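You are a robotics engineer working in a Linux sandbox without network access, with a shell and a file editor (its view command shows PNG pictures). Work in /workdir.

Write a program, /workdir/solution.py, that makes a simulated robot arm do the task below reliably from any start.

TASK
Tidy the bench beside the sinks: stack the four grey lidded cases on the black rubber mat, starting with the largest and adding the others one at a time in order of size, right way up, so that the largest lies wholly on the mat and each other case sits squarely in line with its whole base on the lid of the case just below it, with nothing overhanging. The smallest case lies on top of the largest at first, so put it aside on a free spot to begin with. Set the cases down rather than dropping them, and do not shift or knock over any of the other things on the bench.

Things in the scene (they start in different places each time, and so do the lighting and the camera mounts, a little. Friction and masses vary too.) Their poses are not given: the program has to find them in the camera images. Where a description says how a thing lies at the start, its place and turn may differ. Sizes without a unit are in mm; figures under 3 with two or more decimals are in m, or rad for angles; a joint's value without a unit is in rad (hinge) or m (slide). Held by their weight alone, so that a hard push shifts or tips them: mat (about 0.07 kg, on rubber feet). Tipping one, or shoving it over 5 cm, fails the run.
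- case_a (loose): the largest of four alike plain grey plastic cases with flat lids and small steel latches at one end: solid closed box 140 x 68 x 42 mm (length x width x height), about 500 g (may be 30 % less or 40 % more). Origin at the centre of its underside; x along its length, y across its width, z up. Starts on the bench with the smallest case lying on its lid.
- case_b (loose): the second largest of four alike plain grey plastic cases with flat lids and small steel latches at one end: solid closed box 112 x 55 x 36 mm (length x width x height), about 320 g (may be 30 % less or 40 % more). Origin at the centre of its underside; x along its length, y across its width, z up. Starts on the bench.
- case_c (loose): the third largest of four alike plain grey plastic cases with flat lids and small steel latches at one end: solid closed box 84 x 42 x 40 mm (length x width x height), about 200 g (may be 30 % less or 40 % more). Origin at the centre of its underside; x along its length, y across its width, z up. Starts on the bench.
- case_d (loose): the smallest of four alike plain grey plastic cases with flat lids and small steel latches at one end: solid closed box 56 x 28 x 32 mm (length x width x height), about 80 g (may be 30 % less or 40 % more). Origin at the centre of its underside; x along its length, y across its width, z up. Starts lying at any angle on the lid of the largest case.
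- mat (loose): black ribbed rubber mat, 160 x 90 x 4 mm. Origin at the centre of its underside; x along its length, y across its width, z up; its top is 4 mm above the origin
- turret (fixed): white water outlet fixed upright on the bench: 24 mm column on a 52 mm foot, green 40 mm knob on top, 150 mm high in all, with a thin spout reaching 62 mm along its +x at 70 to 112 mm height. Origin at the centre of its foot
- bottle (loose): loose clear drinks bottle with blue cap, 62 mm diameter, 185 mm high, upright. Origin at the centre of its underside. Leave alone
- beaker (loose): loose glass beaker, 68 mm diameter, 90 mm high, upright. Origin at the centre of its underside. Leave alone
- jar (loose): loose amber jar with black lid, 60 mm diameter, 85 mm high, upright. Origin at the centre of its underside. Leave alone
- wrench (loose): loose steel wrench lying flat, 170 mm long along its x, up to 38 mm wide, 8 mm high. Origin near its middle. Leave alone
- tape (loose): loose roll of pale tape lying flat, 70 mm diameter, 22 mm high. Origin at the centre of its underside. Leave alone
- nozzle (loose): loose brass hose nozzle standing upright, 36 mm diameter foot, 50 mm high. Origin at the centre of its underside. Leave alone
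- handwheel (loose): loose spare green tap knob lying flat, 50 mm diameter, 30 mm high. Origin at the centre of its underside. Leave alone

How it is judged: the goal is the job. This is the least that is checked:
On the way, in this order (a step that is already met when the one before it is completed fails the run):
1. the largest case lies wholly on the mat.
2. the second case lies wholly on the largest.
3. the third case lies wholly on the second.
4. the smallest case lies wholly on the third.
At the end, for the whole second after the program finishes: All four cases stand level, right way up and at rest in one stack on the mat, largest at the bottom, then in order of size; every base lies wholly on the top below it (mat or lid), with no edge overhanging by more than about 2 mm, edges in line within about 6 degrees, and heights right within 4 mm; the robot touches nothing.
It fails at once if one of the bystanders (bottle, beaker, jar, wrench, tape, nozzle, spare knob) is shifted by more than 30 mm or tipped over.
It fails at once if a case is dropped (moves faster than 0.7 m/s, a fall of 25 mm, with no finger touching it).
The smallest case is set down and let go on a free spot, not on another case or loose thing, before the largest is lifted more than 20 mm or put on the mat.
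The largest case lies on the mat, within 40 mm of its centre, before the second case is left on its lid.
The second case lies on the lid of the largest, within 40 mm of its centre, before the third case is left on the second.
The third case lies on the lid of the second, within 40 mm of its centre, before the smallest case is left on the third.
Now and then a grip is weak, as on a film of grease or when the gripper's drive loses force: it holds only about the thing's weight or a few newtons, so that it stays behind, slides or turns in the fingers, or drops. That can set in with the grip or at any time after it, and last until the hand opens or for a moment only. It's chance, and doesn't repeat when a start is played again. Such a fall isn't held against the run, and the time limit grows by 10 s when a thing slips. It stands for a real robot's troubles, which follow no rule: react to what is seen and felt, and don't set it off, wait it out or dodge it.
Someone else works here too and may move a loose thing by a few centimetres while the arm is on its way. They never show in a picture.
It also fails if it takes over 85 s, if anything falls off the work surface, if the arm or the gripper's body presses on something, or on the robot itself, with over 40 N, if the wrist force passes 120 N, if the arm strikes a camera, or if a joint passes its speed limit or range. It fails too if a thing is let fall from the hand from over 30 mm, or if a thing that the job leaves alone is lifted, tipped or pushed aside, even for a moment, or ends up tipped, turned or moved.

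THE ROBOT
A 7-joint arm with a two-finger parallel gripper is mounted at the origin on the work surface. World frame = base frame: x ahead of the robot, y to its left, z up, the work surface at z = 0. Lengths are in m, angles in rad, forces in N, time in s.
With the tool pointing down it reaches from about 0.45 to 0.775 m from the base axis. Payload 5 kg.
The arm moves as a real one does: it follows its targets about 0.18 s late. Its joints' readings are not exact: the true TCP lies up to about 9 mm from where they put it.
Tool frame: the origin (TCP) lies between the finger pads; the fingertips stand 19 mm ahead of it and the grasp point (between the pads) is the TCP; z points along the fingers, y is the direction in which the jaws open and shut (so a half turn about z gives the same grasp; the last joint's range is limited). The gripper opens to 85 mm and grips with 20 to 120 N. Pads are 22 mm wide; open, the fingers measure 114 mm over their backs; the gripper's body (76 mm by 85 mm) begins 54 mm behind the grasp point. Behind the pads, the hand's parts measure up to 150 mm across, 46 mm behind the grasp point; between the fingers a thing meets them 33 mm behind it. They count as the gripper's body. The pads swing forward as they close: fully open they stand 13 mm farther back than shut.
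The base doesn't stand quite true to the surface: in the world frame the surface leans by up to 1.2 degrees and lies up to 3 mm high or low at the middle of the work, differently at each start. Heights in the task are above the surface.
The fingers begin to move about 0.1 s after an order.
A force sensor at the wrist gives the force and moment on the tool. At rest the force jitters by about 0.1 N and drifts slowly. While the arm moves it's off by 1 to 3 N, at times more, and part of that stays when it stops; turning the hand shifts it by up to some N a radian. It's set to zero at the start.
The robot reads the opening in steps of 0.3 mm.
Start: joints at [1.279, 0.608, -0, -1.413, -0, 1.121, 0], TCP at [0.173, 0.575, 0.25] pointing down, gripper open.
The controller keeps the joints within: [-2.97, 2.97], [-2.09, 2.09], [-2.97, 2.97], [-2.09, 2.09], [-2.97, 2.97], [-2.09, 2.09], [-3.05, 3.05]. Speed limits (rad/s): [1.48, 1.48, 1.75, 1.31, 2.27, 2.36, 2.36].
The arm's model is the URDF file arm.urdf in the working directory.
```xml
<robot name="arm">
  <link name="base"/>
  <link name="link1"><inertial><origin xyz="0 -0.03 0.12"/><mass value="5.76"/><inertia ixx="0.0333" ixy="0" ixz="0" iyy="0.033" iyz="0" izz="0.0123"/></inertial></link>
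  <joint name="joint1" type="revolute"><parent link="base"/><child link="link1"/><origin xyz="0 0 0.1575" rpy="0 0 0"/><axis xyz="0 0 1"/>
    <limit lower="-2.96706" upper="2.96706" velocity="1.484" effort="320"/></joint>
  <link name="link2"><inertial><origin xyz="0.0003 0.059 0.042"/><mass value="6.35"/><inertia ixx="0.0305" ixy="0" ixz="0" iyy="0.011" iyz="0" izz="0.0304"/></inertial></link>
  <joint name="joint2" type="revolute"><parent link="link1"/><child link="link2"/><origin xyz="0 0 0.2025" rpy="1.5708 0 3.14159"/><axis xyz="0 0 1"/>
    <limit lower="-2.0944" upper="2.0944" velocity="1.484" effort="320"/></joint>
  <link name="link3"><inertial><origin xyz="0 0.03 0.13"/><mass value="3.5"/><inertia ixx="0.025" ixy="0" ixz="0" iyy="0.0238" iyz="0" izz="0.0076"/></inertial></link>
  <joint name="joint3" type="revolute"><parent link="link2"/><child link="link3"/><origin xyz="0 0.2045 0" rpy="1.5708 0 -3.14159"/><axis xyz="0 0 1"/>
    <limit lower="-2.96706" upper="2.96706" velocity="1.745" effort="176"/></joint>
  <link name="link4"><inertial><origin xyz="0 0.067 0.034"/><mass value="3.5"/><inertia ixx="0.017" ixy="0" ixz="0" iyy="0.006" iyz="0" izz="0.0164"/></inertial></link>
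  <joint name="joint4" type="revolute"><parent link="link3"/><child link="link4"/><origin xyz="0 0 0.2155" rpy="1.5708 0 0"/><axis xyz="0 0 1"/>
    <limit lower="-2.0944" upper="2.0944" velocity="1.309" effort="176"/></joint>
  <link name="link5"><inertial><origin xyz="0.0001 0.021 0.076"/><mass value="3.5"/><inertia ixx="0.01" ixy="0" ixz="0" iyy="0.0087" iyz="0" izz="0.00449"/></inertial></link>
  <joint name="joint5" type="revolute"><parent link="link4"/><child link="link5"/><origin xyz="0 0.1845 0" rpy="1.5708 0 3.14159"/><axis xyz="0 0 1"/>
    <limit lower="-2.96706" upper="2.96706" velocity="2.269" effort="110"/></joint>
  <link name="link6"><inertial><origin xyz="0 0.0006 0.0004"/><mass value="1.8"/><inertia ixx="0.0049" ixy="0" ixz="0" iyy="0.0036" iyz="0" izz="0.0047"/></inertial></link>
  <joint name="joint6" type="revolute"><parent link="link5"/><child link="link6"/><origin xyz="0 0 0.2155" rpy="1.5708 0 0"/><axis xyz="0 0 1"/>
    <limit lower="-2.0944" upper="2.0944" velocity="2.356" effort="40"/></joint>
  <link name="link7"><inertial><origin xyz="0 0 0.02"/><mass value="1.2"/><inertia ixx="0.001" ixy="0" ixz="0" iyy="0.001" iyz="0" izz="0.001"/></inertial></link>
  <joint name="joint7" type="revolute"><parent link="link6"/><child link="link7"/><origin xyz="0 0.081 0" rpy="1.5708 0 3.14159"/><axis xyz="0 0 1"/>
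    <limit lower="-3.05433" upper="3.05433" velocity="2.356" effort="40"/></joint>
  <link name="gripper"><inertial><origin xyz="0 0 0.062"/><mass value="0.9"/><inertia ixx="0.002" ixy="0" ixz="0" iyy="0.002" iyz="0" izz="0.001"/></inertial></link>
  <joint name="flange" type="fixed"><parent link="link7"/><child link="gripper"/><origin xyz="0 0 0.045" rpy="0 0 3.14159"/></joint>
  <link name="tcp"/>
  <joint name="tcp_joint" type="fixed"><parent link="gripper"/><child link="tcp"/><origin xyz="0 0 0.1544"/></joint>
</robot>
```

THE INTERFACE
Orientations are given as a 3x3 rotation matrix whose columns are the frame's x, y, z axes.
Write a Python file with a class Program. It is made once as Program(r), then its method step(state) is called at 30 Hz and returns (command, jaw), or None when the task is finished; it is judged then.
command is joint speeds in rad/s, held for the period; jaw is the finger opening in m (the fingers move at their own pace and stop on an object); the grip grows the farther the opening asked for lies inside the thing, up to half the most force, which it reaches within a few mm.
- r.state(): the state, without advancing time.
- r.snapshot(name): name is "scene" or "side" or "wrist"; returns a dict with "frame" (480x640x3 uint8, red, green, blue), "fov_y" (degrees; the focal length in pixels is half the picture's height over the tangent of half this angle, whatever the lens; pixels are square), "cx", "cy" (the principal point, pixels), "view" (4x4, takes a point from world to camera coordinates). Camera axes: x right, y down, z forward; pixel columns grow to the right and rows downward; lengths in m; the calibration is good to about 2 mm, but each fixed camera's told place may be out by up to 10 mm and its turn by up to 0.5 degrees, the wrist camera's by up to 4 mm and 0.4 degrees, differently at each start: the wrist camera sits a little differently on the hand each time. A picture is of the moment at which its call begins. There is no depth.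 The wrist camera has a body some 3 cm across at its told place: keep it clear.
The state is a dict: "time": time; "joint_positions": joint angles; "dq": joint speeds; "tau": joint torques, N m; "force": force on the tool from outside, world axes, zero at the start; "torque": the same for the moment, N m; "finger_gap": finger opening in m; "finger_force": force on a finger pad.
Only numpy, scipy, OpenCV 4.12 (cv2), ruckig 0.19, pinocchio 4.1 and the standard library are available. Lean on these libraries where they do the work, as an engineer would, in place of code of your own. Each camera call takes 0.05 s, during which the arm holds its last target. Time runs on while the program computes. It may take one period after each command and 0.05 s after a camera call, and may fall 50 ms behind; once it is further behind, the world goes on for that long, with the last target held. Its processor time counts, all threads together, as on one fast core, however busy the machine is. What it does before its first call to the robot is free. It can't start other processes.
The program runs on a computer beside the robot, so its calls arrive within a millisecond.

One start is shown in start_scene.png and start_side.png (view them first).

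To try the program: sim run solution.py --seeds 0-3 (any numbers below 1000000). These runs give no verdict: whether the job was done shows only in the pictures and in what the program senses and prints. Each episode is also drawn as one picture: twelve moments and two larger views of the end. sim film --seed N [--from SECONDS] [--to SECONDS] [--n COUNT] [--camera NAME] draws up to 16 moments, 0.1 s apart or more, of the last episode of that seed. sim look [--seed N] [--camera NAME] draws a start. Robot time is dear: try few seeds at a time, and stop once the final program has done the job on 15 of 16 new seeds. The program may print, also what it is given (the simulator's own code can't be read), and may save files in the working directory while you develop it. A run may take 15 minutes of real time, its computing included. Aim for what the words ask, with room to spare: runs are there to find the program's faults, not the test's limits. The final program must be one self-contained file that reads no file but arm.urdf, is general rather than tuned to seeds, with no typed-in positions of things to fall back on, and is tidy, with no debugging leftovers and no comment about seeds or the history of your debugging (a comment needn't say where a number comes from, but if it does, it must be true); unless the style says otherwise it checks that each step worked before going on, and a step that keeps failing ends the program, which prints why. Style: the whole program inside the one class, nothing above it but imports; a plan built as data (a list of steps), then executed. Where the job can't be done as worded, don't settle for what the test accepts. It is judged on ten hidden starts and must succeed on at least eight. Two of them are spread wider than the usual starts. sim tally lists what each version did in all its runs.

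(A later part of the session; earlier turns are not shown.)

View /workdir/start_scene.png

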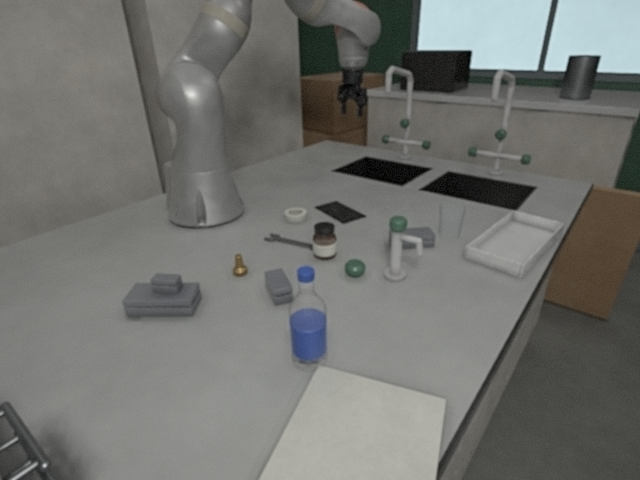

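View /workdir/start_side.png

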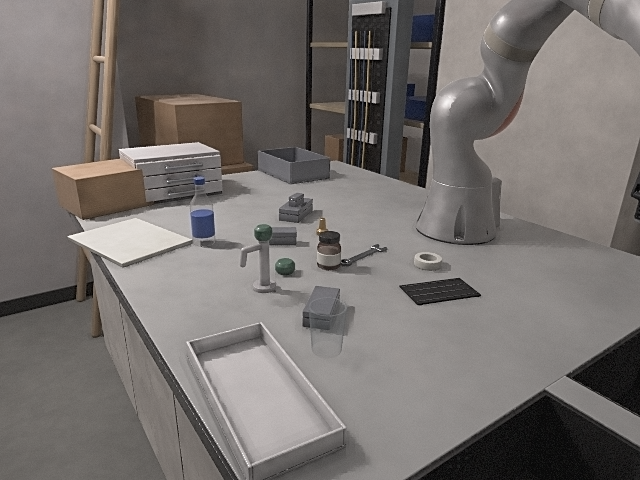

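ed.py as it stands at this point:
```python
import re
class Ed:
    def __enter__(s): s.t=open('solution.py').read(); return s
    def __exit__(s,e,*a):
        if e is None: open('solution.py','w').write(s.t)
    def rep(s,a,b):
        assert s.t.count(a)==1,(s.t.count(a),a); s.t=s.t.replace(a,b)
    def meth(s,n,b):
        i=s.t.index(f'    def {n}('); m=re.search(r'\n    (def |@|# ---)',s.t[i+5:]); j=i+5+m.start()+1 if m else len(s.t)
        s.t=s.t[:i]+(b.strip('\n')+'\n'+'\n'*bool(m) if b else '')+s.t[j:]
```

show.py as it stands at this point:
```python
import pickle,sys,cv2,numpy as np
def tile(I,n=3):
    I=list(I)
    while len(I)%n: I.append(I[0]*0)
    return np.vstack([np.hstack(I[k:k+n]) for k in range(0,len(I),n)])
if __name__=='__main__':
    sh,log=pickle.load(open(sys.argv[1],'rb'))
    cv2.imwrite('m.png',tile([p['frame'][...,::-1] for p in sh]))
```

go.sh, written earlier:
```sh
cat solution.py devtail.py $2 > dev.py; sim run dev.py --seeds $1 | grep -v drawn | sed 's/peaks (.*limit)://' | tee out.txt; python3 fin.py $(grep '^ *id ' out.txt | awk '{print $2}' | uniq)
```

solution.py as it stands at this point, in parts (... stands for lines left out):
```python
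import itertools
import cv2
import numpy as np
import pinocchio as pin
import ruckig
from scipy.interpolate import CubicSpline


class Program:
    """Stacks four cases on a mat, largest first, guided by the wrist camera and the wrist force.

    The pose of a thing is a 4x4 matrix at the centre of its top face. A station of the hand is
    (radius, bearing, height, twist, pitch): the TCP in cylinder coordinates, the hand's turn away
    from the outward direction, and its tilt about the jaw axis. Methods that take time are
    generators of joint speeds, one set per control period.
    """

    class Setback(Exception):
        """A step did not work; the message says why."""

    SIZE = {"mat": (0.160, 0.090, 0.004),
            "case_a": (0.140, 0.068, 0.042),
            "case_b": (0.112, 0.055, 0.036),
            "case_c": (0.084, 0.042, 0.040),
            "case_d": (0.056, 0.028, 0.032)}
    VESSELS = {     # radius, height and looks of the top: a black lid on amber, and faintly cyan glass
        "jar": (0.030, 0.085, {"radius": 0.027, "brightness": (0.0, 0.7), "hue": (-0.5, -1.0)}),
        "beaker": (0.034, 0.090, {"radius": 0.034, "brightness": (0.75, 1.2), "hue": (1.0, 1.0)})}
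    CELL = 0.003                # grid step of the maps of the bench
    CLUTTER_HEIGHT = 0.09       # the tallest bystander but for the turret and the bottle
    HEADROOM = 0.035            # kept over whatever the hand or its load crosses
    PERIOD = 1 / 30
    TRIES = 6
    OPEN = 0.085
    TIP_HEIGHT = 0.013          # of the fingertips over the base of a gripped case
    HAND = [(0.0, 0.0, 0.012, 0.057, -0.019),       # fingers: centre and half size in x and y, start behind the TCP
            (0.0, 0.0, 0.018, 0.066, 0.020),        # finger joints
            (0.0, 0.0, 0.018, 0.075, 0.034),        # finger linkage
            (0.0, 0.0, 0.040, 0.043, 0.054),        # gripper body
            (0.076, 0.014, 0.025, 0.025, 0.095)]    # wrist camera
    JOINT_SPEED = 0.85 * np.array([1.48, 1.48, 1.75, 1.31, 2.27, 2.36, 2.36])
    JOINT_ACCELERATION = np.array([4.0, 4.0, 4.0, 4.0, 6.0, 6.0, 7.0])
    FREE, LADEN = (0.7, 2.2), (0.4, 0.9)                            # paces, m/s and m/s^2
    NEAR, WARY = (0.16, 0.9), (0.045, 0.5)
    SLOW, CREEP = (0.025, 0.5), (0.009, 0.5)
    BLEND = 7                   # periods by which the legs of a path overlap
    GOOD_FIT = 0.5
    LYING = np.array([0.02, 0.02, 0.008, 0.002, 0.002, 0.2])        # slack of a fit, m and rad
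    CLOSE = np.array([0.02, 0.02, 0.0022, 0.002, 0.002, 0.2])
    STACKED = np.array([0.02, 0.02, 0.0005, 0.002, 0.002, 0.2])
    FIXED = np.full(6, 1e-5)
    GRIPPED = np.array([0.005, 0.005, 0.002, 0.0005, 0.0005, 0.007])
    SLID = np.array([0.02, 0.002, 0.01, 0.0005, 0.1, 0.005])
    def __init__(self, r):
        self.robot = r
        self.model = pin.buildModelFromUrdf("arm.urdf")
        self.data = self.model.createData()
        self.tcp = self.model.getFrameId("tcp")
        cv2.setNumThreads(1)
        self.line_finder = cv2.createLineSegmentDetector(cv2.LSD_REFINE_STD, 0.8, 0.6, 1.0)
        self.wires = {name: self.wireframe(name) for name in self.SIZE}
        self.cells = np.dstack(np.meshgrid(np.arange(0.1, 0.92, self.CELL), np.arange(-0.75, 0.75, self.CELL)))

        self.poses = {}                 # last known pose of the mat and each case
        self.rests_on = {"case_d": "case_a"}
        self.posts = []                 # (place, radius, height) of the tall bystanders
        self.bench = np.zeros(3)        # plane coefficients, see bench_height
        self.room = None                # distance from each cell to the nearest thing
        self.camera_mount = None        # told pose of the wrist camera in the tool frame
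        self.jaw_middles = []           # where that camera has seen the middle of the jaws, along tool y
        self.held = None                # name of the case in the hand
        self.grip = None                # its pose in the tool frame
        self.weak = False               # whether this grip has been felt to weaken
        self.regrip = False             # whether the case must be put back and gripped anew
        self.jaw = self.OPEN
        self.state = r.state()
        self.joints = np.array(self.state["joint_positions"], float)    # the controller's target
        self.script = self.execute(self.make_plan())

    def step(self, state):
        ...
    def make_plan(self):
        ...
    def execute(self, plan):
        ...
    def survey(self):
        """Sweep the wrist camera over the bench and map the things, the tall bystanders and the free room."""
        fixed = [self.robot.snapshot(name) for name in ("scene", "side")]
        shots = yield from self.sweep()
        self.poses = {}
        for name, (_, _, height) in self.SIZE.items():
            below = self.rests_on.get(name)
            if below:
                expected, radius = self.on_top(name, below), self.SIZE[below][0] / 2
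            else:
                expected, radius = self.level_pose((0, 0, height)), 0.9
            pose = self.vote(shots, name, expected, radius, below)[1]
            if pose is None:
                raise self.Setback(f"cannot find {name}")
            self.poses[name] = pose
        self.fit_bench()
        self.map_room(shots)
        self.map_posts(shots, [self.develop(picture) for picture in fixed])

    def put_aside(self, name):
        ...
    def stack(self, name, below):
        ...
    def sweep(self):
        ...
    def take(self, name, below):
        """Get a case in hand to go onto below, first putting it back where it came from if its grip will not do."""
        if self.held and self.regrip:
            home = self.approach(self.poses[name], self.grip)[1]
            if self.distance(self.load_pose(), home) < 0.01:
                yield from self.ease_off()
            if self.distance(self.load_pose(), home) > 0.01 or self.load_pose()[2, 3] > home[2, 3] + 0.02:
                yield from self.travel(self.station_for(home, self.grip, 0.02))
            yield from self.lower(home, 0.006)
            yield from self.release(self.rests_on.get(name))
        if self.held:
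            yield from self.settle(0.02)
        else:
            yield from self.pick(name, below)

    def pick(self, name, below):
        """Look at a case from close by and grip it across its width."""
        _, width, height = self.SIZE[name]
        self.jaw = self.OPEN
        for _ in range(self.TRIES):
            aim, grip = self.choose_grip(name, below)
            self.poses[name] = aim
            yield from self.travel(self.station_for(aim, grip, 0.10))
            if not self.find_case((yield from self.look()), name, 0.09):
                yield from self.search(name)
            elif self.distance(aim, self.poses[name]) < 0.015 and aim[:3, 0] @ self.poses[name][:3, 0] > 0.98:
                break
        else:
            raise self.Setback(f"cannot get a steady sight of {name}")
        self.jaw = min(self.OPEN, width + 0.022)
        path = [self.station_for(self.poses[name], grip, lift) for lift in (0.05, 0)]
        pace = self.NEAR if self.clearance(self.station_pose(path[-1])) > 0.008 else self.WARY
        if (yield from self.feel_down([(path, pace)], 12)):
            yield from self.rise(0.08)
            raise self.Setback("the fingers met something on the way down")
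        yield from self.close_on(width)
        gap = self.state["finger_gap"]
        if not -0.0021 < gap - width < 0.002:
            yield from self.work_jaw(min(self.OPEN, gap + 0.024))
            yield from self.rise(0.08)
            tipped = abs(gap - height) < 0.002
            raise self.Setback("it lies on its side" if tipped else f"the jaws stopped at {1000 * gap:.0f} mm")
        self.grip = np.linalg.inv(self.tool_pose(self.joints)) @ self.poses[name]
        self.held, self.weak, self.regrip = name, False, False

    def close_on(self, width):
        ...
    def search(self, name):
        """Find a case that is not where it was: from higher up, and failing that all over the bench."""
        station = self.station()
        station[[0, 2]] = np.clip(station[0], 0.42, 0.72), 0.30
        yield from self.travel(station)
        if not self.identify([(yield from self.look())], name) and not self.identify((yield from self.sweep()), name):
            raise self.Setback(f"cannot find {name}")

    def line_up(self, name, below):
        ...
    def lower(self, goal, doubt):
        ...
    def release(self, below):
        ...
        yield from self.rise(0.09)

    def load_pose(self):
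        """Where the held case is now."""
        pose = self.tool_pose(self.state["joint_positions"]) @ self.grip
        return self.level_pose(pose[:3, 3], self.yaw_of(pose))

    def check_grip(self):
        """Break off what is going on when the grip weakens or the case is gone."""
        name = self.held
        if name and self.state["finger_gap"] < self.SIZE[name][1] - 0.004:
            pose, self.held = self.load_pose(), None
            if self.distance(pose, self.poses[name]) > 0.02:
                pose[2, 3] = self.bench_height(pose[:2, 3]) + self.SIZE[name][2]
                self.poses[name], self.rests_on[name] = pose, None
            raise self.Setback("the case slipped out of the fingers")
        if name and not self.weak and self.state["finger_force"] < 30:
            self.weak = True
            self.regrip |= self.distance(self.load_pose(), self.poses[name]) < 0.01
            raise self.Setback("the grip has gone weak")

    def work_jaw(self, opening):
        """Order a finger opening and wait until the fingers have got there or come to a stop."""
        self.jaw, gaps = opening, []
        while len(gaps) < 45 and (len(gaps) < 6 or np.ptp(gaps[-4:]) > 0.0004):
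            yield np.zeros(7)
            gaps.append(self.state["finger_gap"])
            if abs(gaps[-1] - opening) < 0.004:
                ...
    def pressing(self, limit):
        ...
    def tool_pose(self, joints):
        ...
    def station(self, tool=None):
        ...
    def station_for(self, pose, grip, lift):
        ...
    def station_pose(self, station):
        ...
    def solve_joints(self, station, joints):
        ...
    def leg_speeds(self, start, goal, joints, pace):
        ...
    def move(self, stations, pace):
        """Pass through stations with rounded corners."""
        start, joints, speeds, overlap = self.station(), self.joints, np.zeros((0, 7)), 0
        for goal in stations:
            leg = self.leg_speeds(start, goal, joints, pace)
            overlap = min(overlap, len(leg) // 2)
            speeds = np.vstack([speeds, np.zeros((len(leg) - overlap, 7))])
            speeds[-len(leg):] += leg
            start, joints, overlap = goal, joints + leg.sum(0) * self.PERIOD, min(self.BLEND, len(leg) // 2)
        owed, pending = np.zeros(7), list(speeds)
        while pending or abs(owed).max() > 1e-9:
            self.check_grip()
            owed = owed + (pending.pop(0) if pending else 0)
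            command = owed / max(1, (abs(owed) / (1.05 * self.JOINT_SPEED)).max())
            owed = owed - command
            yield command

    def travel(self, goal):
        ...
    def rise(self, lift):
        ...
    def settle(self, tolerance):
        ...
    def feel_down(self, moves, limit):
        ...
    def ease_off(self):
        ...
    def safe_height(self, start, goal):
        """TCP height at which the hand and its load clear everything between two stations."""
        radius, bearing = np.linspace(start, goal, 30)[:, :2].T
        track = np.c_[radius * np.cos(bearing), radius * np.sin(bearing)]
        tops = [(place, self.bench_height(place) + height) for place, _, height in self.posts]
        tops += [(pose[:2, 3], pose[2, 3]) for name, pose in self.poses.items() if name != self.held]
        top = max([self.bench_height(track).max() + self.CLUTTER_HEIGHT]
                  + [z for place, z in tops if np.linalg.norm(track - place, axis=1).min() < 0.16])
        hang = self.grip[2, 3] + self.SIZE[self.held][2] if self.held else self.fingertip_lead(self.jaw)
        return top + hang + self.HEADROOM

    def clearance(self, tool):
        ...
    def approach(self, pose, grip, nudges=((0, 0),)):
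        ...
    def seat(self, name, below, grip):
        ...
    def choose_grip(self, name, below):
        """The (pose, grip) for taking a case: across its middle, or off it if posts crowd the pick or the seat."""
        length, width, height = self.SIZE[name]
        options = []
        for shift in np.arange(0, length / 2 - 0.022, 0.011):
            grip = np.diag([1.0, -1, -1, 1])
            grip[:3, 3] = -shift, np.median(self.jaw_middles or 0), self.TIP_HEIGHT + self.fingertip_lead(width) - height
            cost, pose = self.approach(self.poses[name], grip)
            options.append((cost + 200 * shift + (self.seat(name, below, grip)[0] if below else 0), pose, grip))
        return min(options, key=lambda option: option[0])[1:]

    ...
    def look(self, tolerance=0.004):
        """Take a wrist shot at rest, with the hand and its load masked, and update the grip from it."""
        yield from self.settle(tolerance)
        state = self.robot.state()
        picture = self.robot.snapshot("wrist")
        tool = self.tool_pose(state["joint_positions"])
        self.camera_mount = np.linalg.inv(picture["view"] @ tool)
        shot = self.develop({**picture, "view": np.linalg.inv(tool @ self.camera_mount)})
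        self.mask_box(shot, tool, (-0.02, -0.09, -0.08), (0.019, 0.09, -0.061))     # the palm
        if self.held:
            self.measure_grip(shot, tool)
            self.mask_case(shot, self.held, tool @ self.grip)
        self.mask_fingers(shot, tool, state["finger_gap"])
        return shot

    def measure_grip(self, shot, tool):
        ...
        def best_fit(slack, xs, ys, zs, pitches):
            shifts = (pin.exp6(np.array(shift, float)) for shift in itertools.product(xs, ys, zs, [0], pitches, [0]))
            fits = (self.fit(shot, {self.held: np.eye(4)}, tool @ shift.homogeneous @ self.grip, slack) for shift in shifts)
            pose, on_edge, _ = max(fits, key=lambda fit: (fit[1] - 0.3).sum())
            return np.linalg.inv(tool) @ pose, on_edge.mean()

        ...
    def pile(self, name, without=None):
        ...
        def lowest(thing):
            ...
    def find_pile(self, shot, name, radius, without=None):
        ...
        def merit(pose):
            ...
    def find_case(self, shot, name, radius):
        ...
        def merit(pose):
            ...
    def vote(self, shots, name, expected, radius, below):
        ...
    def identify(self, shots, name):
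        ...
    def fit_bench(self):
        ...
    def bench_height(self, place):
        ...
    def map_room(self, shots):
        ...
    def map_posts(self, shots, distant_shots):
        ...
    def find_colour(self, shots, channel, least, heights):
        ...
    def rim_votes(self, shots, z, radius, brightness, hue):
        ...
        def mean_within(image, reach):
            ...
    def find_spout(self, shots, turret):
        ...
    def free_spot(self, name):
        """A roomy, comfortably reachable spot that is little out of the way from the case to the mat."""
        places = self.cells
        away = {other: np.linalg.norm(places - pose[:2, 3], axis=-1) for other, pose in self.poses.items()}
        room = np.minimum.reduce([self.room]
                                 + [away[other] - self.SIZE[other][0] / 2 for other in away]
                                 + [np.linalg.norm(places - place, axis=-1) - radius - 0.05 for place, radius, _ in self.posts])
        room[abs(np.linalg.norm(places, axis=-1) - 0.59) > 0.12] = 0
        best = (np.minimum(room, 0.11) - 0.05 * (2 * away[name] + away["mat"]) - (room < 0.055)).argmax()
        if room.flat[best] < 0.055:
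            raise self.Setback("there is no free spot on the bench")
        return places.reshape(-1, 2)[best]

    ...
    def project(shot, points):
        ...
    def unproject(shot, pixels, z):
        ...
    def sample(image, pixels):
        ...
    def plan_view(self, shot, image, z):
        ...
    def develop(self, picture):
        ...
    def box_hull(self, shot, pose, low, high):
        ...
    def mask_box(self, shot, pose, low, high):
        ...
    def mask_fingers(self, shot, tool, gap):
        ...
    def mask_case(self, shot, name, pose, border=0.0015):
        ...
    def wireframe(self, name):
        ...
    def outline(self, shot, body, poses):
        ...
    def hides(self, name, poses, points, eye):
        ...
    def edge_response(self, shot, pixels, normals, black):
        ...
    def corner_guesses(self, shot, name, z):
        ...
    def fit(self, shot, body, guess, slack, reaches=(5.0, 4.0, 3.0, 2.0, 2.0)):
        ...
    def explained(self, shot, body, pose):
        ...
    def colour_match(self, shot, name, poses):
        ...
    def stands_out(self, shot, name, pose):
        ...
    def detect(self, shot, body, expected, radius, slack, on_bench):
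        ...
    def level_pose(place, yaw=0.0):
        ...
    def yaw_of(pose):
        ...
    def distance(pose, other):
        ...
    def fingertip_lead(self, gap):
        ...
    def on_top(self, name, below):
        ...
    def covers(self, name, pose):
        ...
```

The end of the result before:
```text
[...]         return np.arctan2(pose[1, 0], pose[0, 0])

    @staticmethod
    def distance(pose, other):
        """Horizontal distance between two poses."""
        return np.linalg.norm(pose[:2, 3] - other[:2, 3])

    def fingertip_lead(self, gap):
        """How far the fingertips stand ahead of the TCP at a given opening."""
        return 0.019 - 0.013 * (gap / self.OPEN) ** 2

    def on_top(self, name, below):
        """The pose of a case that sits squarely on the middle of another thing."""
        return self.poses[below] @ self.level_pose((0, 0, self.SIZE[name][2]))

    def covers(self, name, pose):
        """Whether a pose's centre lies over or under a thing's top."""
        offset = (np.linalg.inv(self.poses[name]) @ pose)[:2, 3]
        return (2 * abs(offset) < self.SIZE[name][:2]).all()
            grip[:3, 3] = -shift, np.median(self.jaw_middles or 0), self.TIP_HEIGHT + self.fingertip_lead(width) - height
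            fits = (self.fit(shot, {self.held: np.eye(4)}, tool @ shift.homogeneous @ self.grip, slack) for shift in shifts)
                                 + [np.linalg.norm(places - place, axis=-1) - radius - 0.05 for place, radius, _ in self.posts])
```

```bash
cd /workdir; python3 - <<'E'
from ed import Ed
with Ed() as e:
    e.meth('check_grip','''
    def check_grip(self):
        """Break off when the case is gone, or when the grip weakens other than on the last stretch to the mat."""
        name = self.held
        if name and self.state["finger_gap"] < self.SIZE[name][1] - 0.004:
            pose, self.held = self.load_pose(), None
            if self.distance(pose, self.poses[name]) > 0.02:
                self.poses[name], self.rests_on[name], self.stray = pose, None, name
            raise self.Setback("the case slipped out of the fingers")
        if name and not self.weak and self.state["finger_force"] < 30:
            self.weak = True
            self.regrip |= self.distance(self.load_pose(), self.poses[name]) < 0.01
            if self.regrip or self.distance(self.load_pose(), self.poses["mat"]) > 0.09:
                raise self.Setback("the grip has gone weak")
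            print(f"{self.state['time']:.1f} s: the grip on {name} has gone weak over the mat")
''')
    e.rep('''        self.jaw = self.OPEN
        self.state''','''        self.stray = None               # name of a case that was lost on the way
        self.jaw = self.OPEN
        self.state''')
    e.rep('''        self.jaw = self.OPEN
        for _ in''','''        self.jaw = self.OPEN
        if self.stray:
            yield from self.search(name)
        for _ in''')
    e.rep('''            raise self.Setback(f"cannot find {name}")

    def line_up''','''            raise self.Setback(f"cannot find {name}")
        self.stray = None

    def line_up''')
    e.rep('''for name, pose in self.poses.items() if name != self.held]''','''for name, pose in self.poses.items() if name not in (self.held, self.stray)]''')
    e.rep('''home[2, 3] + 0.02:
                yield from self.travel(self.station_for(home, self.grip, 0.02))''','''home[2, 3] + 0.028:
                yield from self.travel(self.station_for(home, self.grip, 0.028))''')
    e.rep('''        self.camera_mount = None        # told pose of the wrist camera in the tool frame
''','')
    e.rep('where that camera has','where the wrist camera has')
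    e.rep('''        picture = self.robot.snapshot("wrist")
''','''        shot = self.develop(self.robot.snapshot("wrist"))
''')
    e.rep('''        self.camera_mount = np.linalg.inv(picture["view"] @ tool)
        shot = self.develop({**picture, "view": np.linalg.inv(tool @ self.camera_mount)})
''','')
    e.rep('''        options = []
        for shift in np.arange''','''        lid, options = self.TIP_HEIGHT + self.fingertip_lead(width) - height, []
        for shift in np.arange''')
    e.rep('or 0), self.TIP_HEIGHT + self.fingertip_lead(width) - height','or 0), lid')
    e.rep('''            fits = (self.fit(shot, {self.held: np.eye(4)}, tool @ shift.homogeneous @ self.grip, slack) for shift in shifts)''','''            starts = (tool @ shift.homogeneous @ self.grip for shift in shifts)
            fits = (self.fit(shot, {self.held: np.eye(4)}, start, slack) for start in starts)''')
    a=e.t.index('        room = np.minimum.reduce'); b=e.t.index('        room[abs(')
    e.t=e.t[:a]+'''        to_things = [away[other] - self.SIZE[other][0] / 2 for other in away]
        to_posts = [np.linalg.norm(places - place, axis=-1) - radius - 0.05 for place, radius, _ in self.posts]
        room = np.minimum.reduce([self.room] + to_things + to_posts)
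'''+e.t[b:]
    e.rep('''jaw axis. Methods that take time are
    generators of joint speeds, one set per control period.''','''jaw axis. A shot is a processed picture,
    a body is a dict of boxes with their poses in a common frame, and a post is a cylinder that
    stands in for a tall bystander. Methods that take time are generators of joint speeds, one set
    per control period.''')
E
awk 'length>120' solution.py; sed -n 288,345p solution.py; sim run solution.py --seeds 100-107 | sed 's/peaks (.*limit)://' | tee out.txt
cat > ends.py <<'E'
import re,cv2,numpy as np,subprocess
from show import tile
I=[]
for n,f in re.findall(r'seed (\d+) drawn, picture: (\S+)',open('out.txt').read()):
    e=cv2.imread(f)[675:]; st=cv2.imread(subprocess.check_output(['sim','look','--seed',n,'--camera','side'],text=True).split()[-1])
    a=cv2.cvtColor(cv2.resize(st,(600,450),interpolation=cv2.INTER_AREA),cv2.COLOR_BGR2GRAY); b=cv2.cvtColor(e[:,600:],cv2.COLOR_BGR2GRAY)
    im=np.hstack([e[90:350,190:370],e[130:390,720:1180],np.dstack([b,b,a])[130:390,120:480]]).copy(); cv2.putText(im,n,(3,18),0,.6,(0,255,255),2); I.append(im)
cv2.imwrite('m.png',tile(I,2))
E
python3 ends.py
```

View /workdir/m.png

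```text

    def load_pose(self):
        """Where the held case is now."""
        pose = self.tool_pose(self.state["joint_positions"]) @ self.grip
        return self.level_pose(pose[:3, 3], self.yaw_of(pose))

    def check_grip(self):
        """Break off when the case is gone, or when the grip weakens other than on the last stretch to the mat."""
        name = self.held
        if name and self.state["finger_gap"] < self.SIZE[name][1] - 0.004:
            pose, self.held = self.load_pose(), None
            if self.distance(pose, self.poses[name]) > 0.02:
                self.poses[name], self.rests_on[name], self.stray = pose, None, name
            raise self.Setback("the case slipped out of the fingers")
        if name and not self.weak and self.state["finger_force"] < 30:
            self.weak = True
            self.regrip |= self.distance(self.load_pose(), self.poses[name]) < 0.01
            if self.regrip or self.distance(self.load_pose(), self.poses["mat"]) > 0.09:
                raise self.Setback("the grip has gone weak")
            print(f"{self.state['time']:.1f} s: the grip on {name} has gone weak over the mat")

    def work_jaw(self, opening):
        """Order a finger opening and wait until the fingers have got there or come to a stop."""
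        self.jaw, gaps = opening, []
        while len(gaps) < 45 and (len(gaps) < 6 or np.ptp(gaps[-4:]) > 0.0004):
            yield np.zeros(7)
            gaps.append(self.state["finger_gap"])
            if abs(gaps[-1] - opening) < 0.004:
                return

    def pressing(self, limit):
        """A test of whether the upward force on the tool has grown by more than limit since now."""
        start = self.state["force"][2]
        return lambda: self.state["force"][2] - start > limit

    # ------------------------------------------------------------------ motion

    def tool_pose(self, joints):
        pin.framesForwardKinematics(self.model, self.data, np.asarray(joints))
        return self.data.oMf[self.tcp].homogeneous

    def station(self, tool=None):
        """The station of a tool pose, by default of the present target."""
        tool = self.tool_pose(self.joints) if tool is None else tool
        x, y, z = tool[:3, 3]
        bearing = np.arctan2(y, x)
        twist = (np.arctan2(tool[0, 1], -tool[1, 1]) - bearing + np.pi) % (2 * np.pi) - np.pi
        return np.array([np.hypot(x, y), bearing, z, twist, np.arcsin(tool[2, 0])])

    def station_for(self, pose, grip, lift):
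        """The station at which a case with this grip is lift above the given pose."""
        return self.station(pose @ np.linalg.inv(grip)) + (0, 0, lift, 0, 0)

    def station_pose(self, station):
        radius, bearing, z, twist, pitch = station
        tool = self.level_pose((radius * np.cos(bearing), radius * np.sin(bearing), z))
        tool[:3, :3] = pin.rpy.rpyToMatrix(np.pi, -pitch, bearing + twist)
        return tool
seed 100: ran (58.12 s, 3.28 s of it while the program computed)
   {'wrist_N': 25.02, 'joint_speed': 0.78}
  printed:
    All four cases are stacked on the mat.
seed 101: ran (52.45 s, 3.95 s of it while the program computed)
   {'wrist_N': 38.37, 'joint_speed': 0.78}
  printed:
    All four cases are stacked on the mat.
seed 102: ran (57.56 s, 3.36 s of it while the program computed)
   {'wrist_N': 24.17, 'joint_speed': 0.85}; upsets: ['mat was moved 26 mm at 12.2 s']
  printed:
    All four cases are stacked on the mat.
seed 103: ran (61.36 s, 3.74 s of it while the program computed)
   {'wrist_N': 34.43, 'joint_speed': 0.85}; upsets: ['mat was moved 18 mm at 8.4 s']
  printed:
    29.1 s, stack case_b case_a: the grip has gone weak
    47.8 s: the grip on case_c has gone weak over the mat
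    All four cases are stacked on the mat.
seed 104: ran (55.67 s, 3.33 s of it while the program computed)
   {'wrist_N': 26.34, 'joint_speed': 0.82}
  printed:
    All four cases are stacked on the mat.
seed 105: ran (62.17 s, 3.6 s of it while the program computed)
   {'wrist_N': 28.79, 'joint_speed': 0.85}; upsets: ['mat was moved 29 mm at 23.0 s']
  printed:
    All four cases are stacked on the mat.
seed 106: ran (60.62 s, 3.72 s of it while the program computed)
   {'wrist_N': 27.36, 'joint_speed': 0.65}
  printed:
    All four cases are stacked on the mat.
seed 107: ran (61.48 s, 3.82 s of it while the program computed)
   {'wrist_N': 32.24, 'joint_speed': 0.84}
  printed:
    All four cases are stacked on the mat.
seed 100 drawn, picture: /workdir/pics/film_47_100.png
seed 101 drawn, picture: /workdir/pics/film_47_101.png
seed 102 drawn, picture: /workdir/pics/film_47_102.png
seed 103 drawn, picture: /workdir/pics/film_47_103.png
seed 104 drawn, picture: /workdir/pics/film_47_104.png
seed 105 drawn, picture: /workdir/pics/film_47_105.png
seed 106 drawn, picture: /workdir/pics/film_47_106.png
seed 107 drawn, picture: /workdir/pics/film_47_107.png
8 run
```

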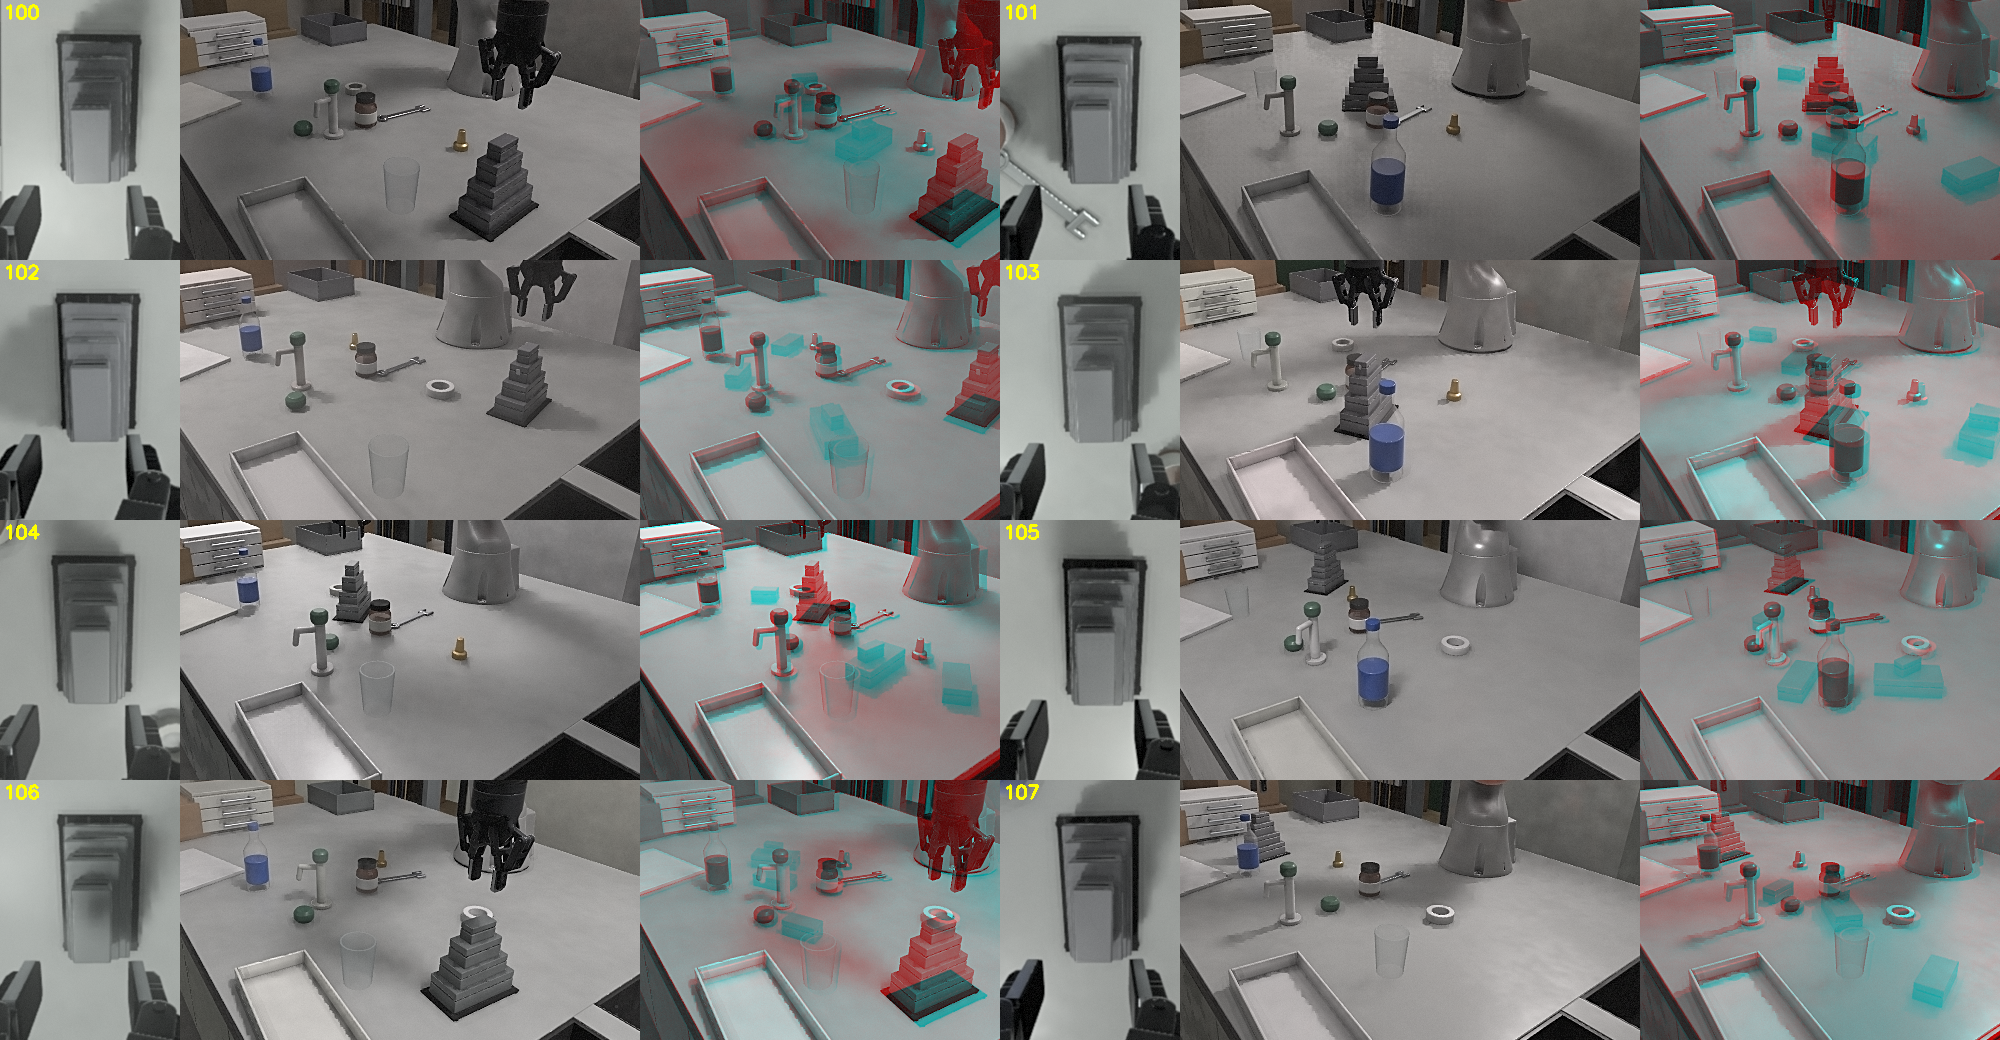

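```bash
cd /workdir; sim run solution.py --seeds 108-115 | sed 's/peaks (.*limit)://' | tee -a out.txt | grep -v drawn
python3 - <<'E'
t=open('ends.py').read().replace("    im=np.hstack","    H=cv2.findTransformECC(b,a,np.eye(3,dtype=np.float32),cv2.MOTION_HOMOGRAPHY,(3,80,1e-6),None,5)[1]; a=cv2.warpPerspective(a,H,(600,450),flags=cv2.INTER_LINEAR|cv2.WARP_INVERSE_MAP)\n    im=np.hstack").replace("cv2.imwrite('m.png',tile(I,2))","cv2.imwrite('m.png',tile(I[8:],2)); cv2.imwrite('m2.png',tile([i[:,640:] for i in I[:8]],4))")
open('ends.py','w').write(t)
E
python3 ends.py
```

View /workdir/m.png

View /workdir/m2.png

```text
seed 108: ran (56.29 s, 3.89 s of it while the program computed)
   {'wrist_N': 25.04, 'joint_speed': 0.84}; upsets: ['mat was moved 27 mm at 20.4 s']
  printed:
    51.5 s: the grip on case_d has gone weak over the mat
    All four cases are stacked on the mat.
seed 109: ran (61.43 s, 3.23 s of it while the program computed)
   {'wrist_N': 26.19, 'joint_speed': 0.85}
  printed:
    All four cases are stacked on the mat.
seed 110: ran (58.88 s, 4.42 s of it while the program computed)
   {'wrist_N': 30.26, 'joint_speed': 0.8}
  printed:
    50.6 s, stack case_d case_c: the grip has gone weak
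    All four cases are stacked on the mat.
seed 111: ran (54.82 s, 3.18 s of it while the program computed)
   {'wrist_N': 24.92, 'joint_speed': 0.8}
  printed:
    All four cases are stacked on the mat.
seed 112: ran (58.93 s, 4.0 s of it while the program computed)
   {'wrist_N': 31.33, 'joint_speed': 0.78}
  printed:
    54.2 s: the grip on case_d has gone weak over the mat
    All four cases are stacked on the mat.
seed 113: ran (57.32 s, 4.15 s of it while the program computed)
   {'wrist_N': 28.93, 'joint_speed': 0.84}
  printed:
    All four cases are stacked on the mat.
seed 114: ran (54.74 s, 4.14 s of it while the program computed)
   {'wrist_N': 29.29, 'joint_speed': 0.85}
  printed:
    All four cases are stacked on the mat.
seed 115: ran (55.2 s, 3.87 s of it while the program computed)
   {'wrist_N': 40.36, 'joint_speed': 0.83}
  printed:
    All four cases are stacked on the mat.
8 run
```

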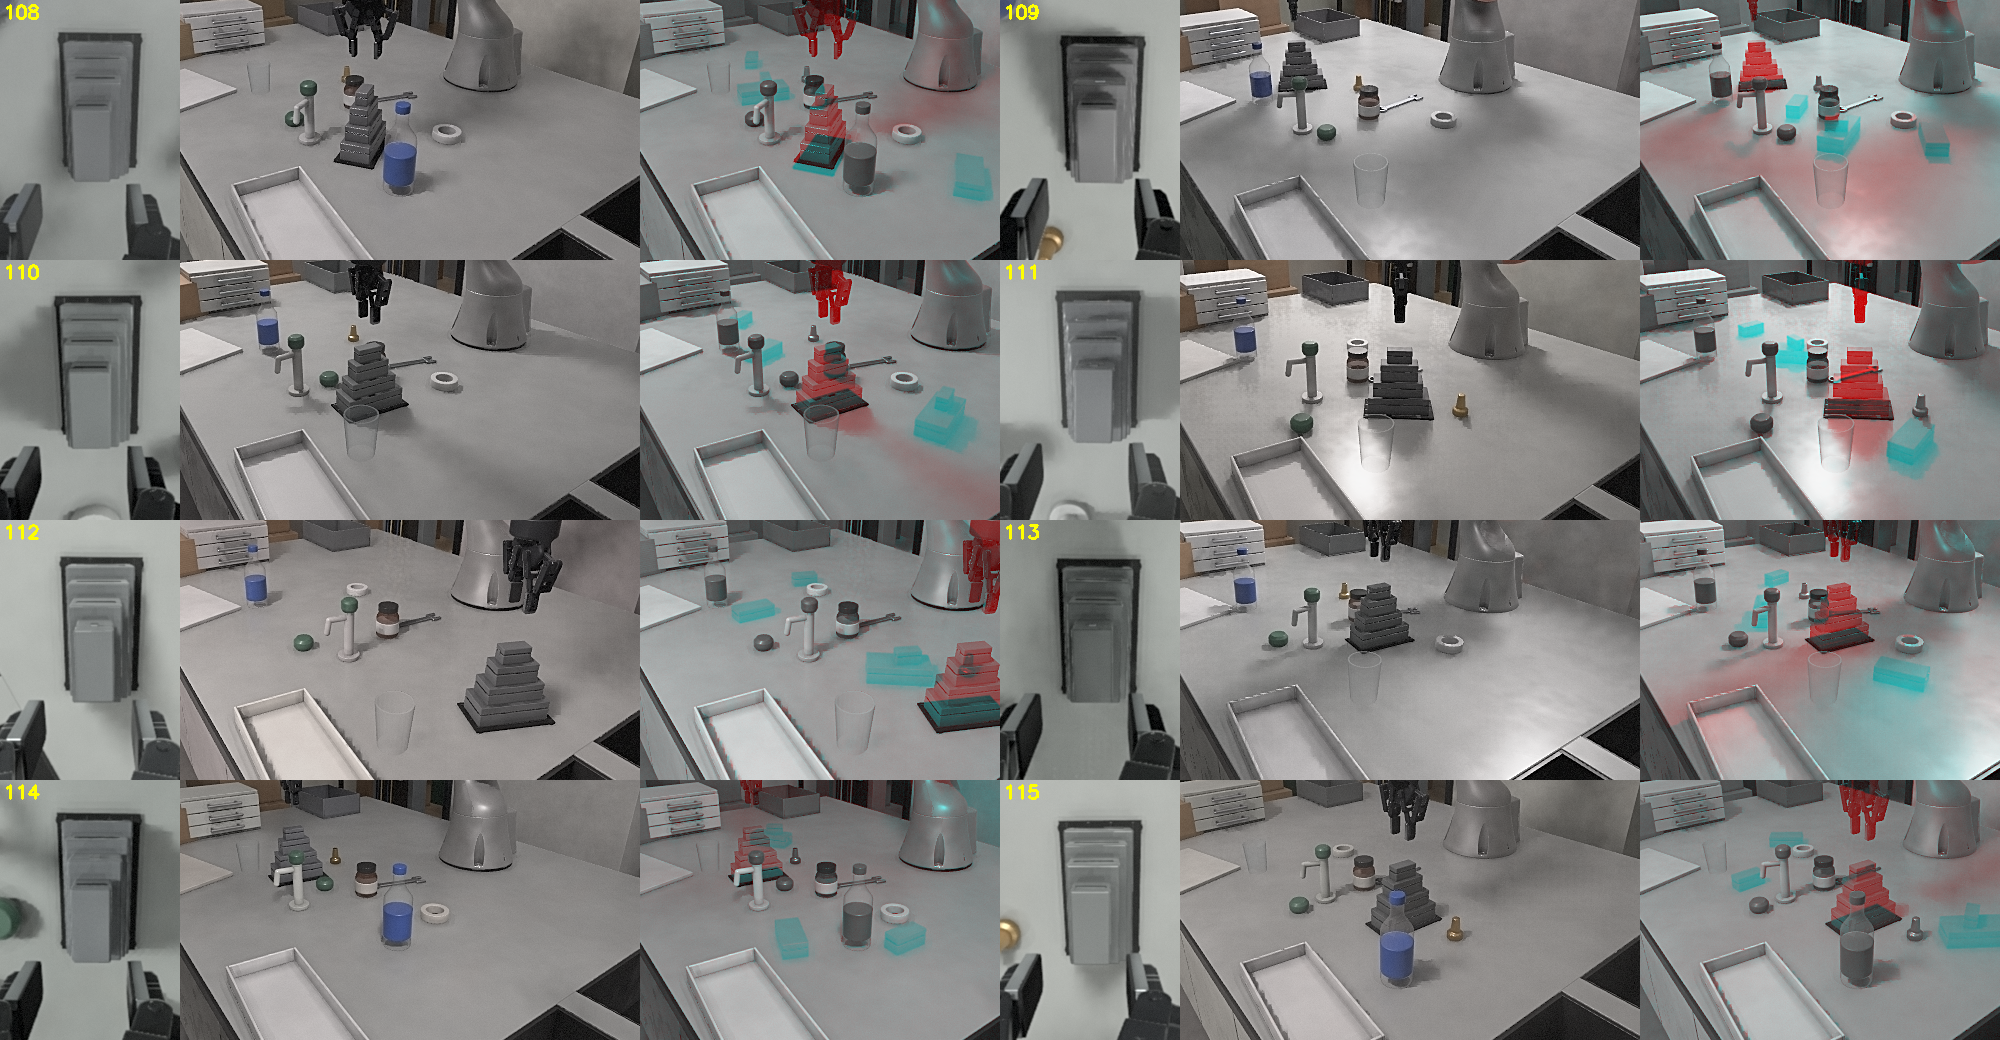

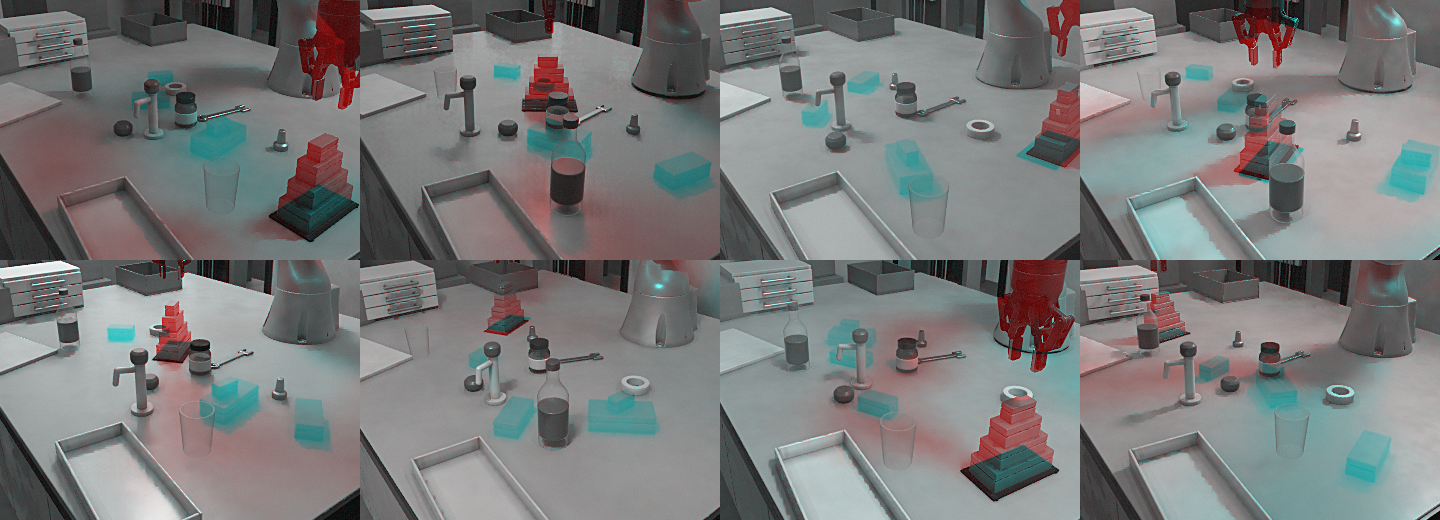

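```bash
cd /workdir; sim tally | tail -15; mkdir -p dev; mv data dev.py devtail.py ed.py ends.py fin.py go.sh inj.py lg.py m*.png out.txt probe.py rep.py show.py t[345].py dev/; rm -rf __pycache__; grep -niE "seed|pickle|open\(" solution.py; wc -l solution.py; ls
```

```text
version 1, probe.py: 1 runs, on seeds 1; peak wrist force 0 N, highest fall 0 mm, largest shift of a thing to be left alone 0 mm
version 2, probe.py: 6 runs, on seeds 0-5; peak wrist force 4 N, highest fall 0 mm, largest shift of a thing to be left alone 0 mm
version 3, probe.py: 5 runs, on seeds 6-10; peak wrist force 4 N, highest fall 0 mm, largest shift of a thing to be left alone 0 mm
version 4, dev.py: 1 runs, on seeds 5; peak wrist force 36 N, highest fall 7 mm, largest shift of a thing to be left alone 0 mm
version 5, dev.py: 2 runs, on seeds 5-6; peak wrist force 36 N, highest fall 2 mm, largest shift of a thing to be left alone 0 mm
version 6, dev.py: 2 runs, on seeds 5-6; peak wrist force 116 N, highest fall 1 mm, largest shift of a thing to be left alone 0 mm
version 7, dev.py: 4 runs, on seeds 6-9; peak wrist force 30 N, highest fall 1 mm, largest shift of a thing to be left alone 0 mm
version 8, dev.py: 5 runs, on seeds 0-4; peak wrist force 121 N, highest fall 0 mm, largest shift of a thing to be left alone 1 mm
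version 9, dev.py: 3 runs, on seeds 0,3-4; peak wrist force 34 N, highest fall 0 mm, largest shift of a thing to be left alone 1 mm
version 10, dev.py: 7 runs, on seeds 11-17; peak wrist force 30 N, highest fall 6 mm, largest shift of a thing to be left alone 0 mm
version 11, dev.py: 3 runs, on seeds 18-20; peak wrist force 27 N, highest fall 139 mm, largest shift of a thing to be left alone 1 mm
version 12, solution.py as it stands: 16 runs, on seeds 100-115; peak wrist force 40 N, highest fall 0 mm, largest shift of a thing to be left alone 0 mm
977 solution.py
arm.urdf
dev
pics
solution.py
start_scene.png
start_side.png
```

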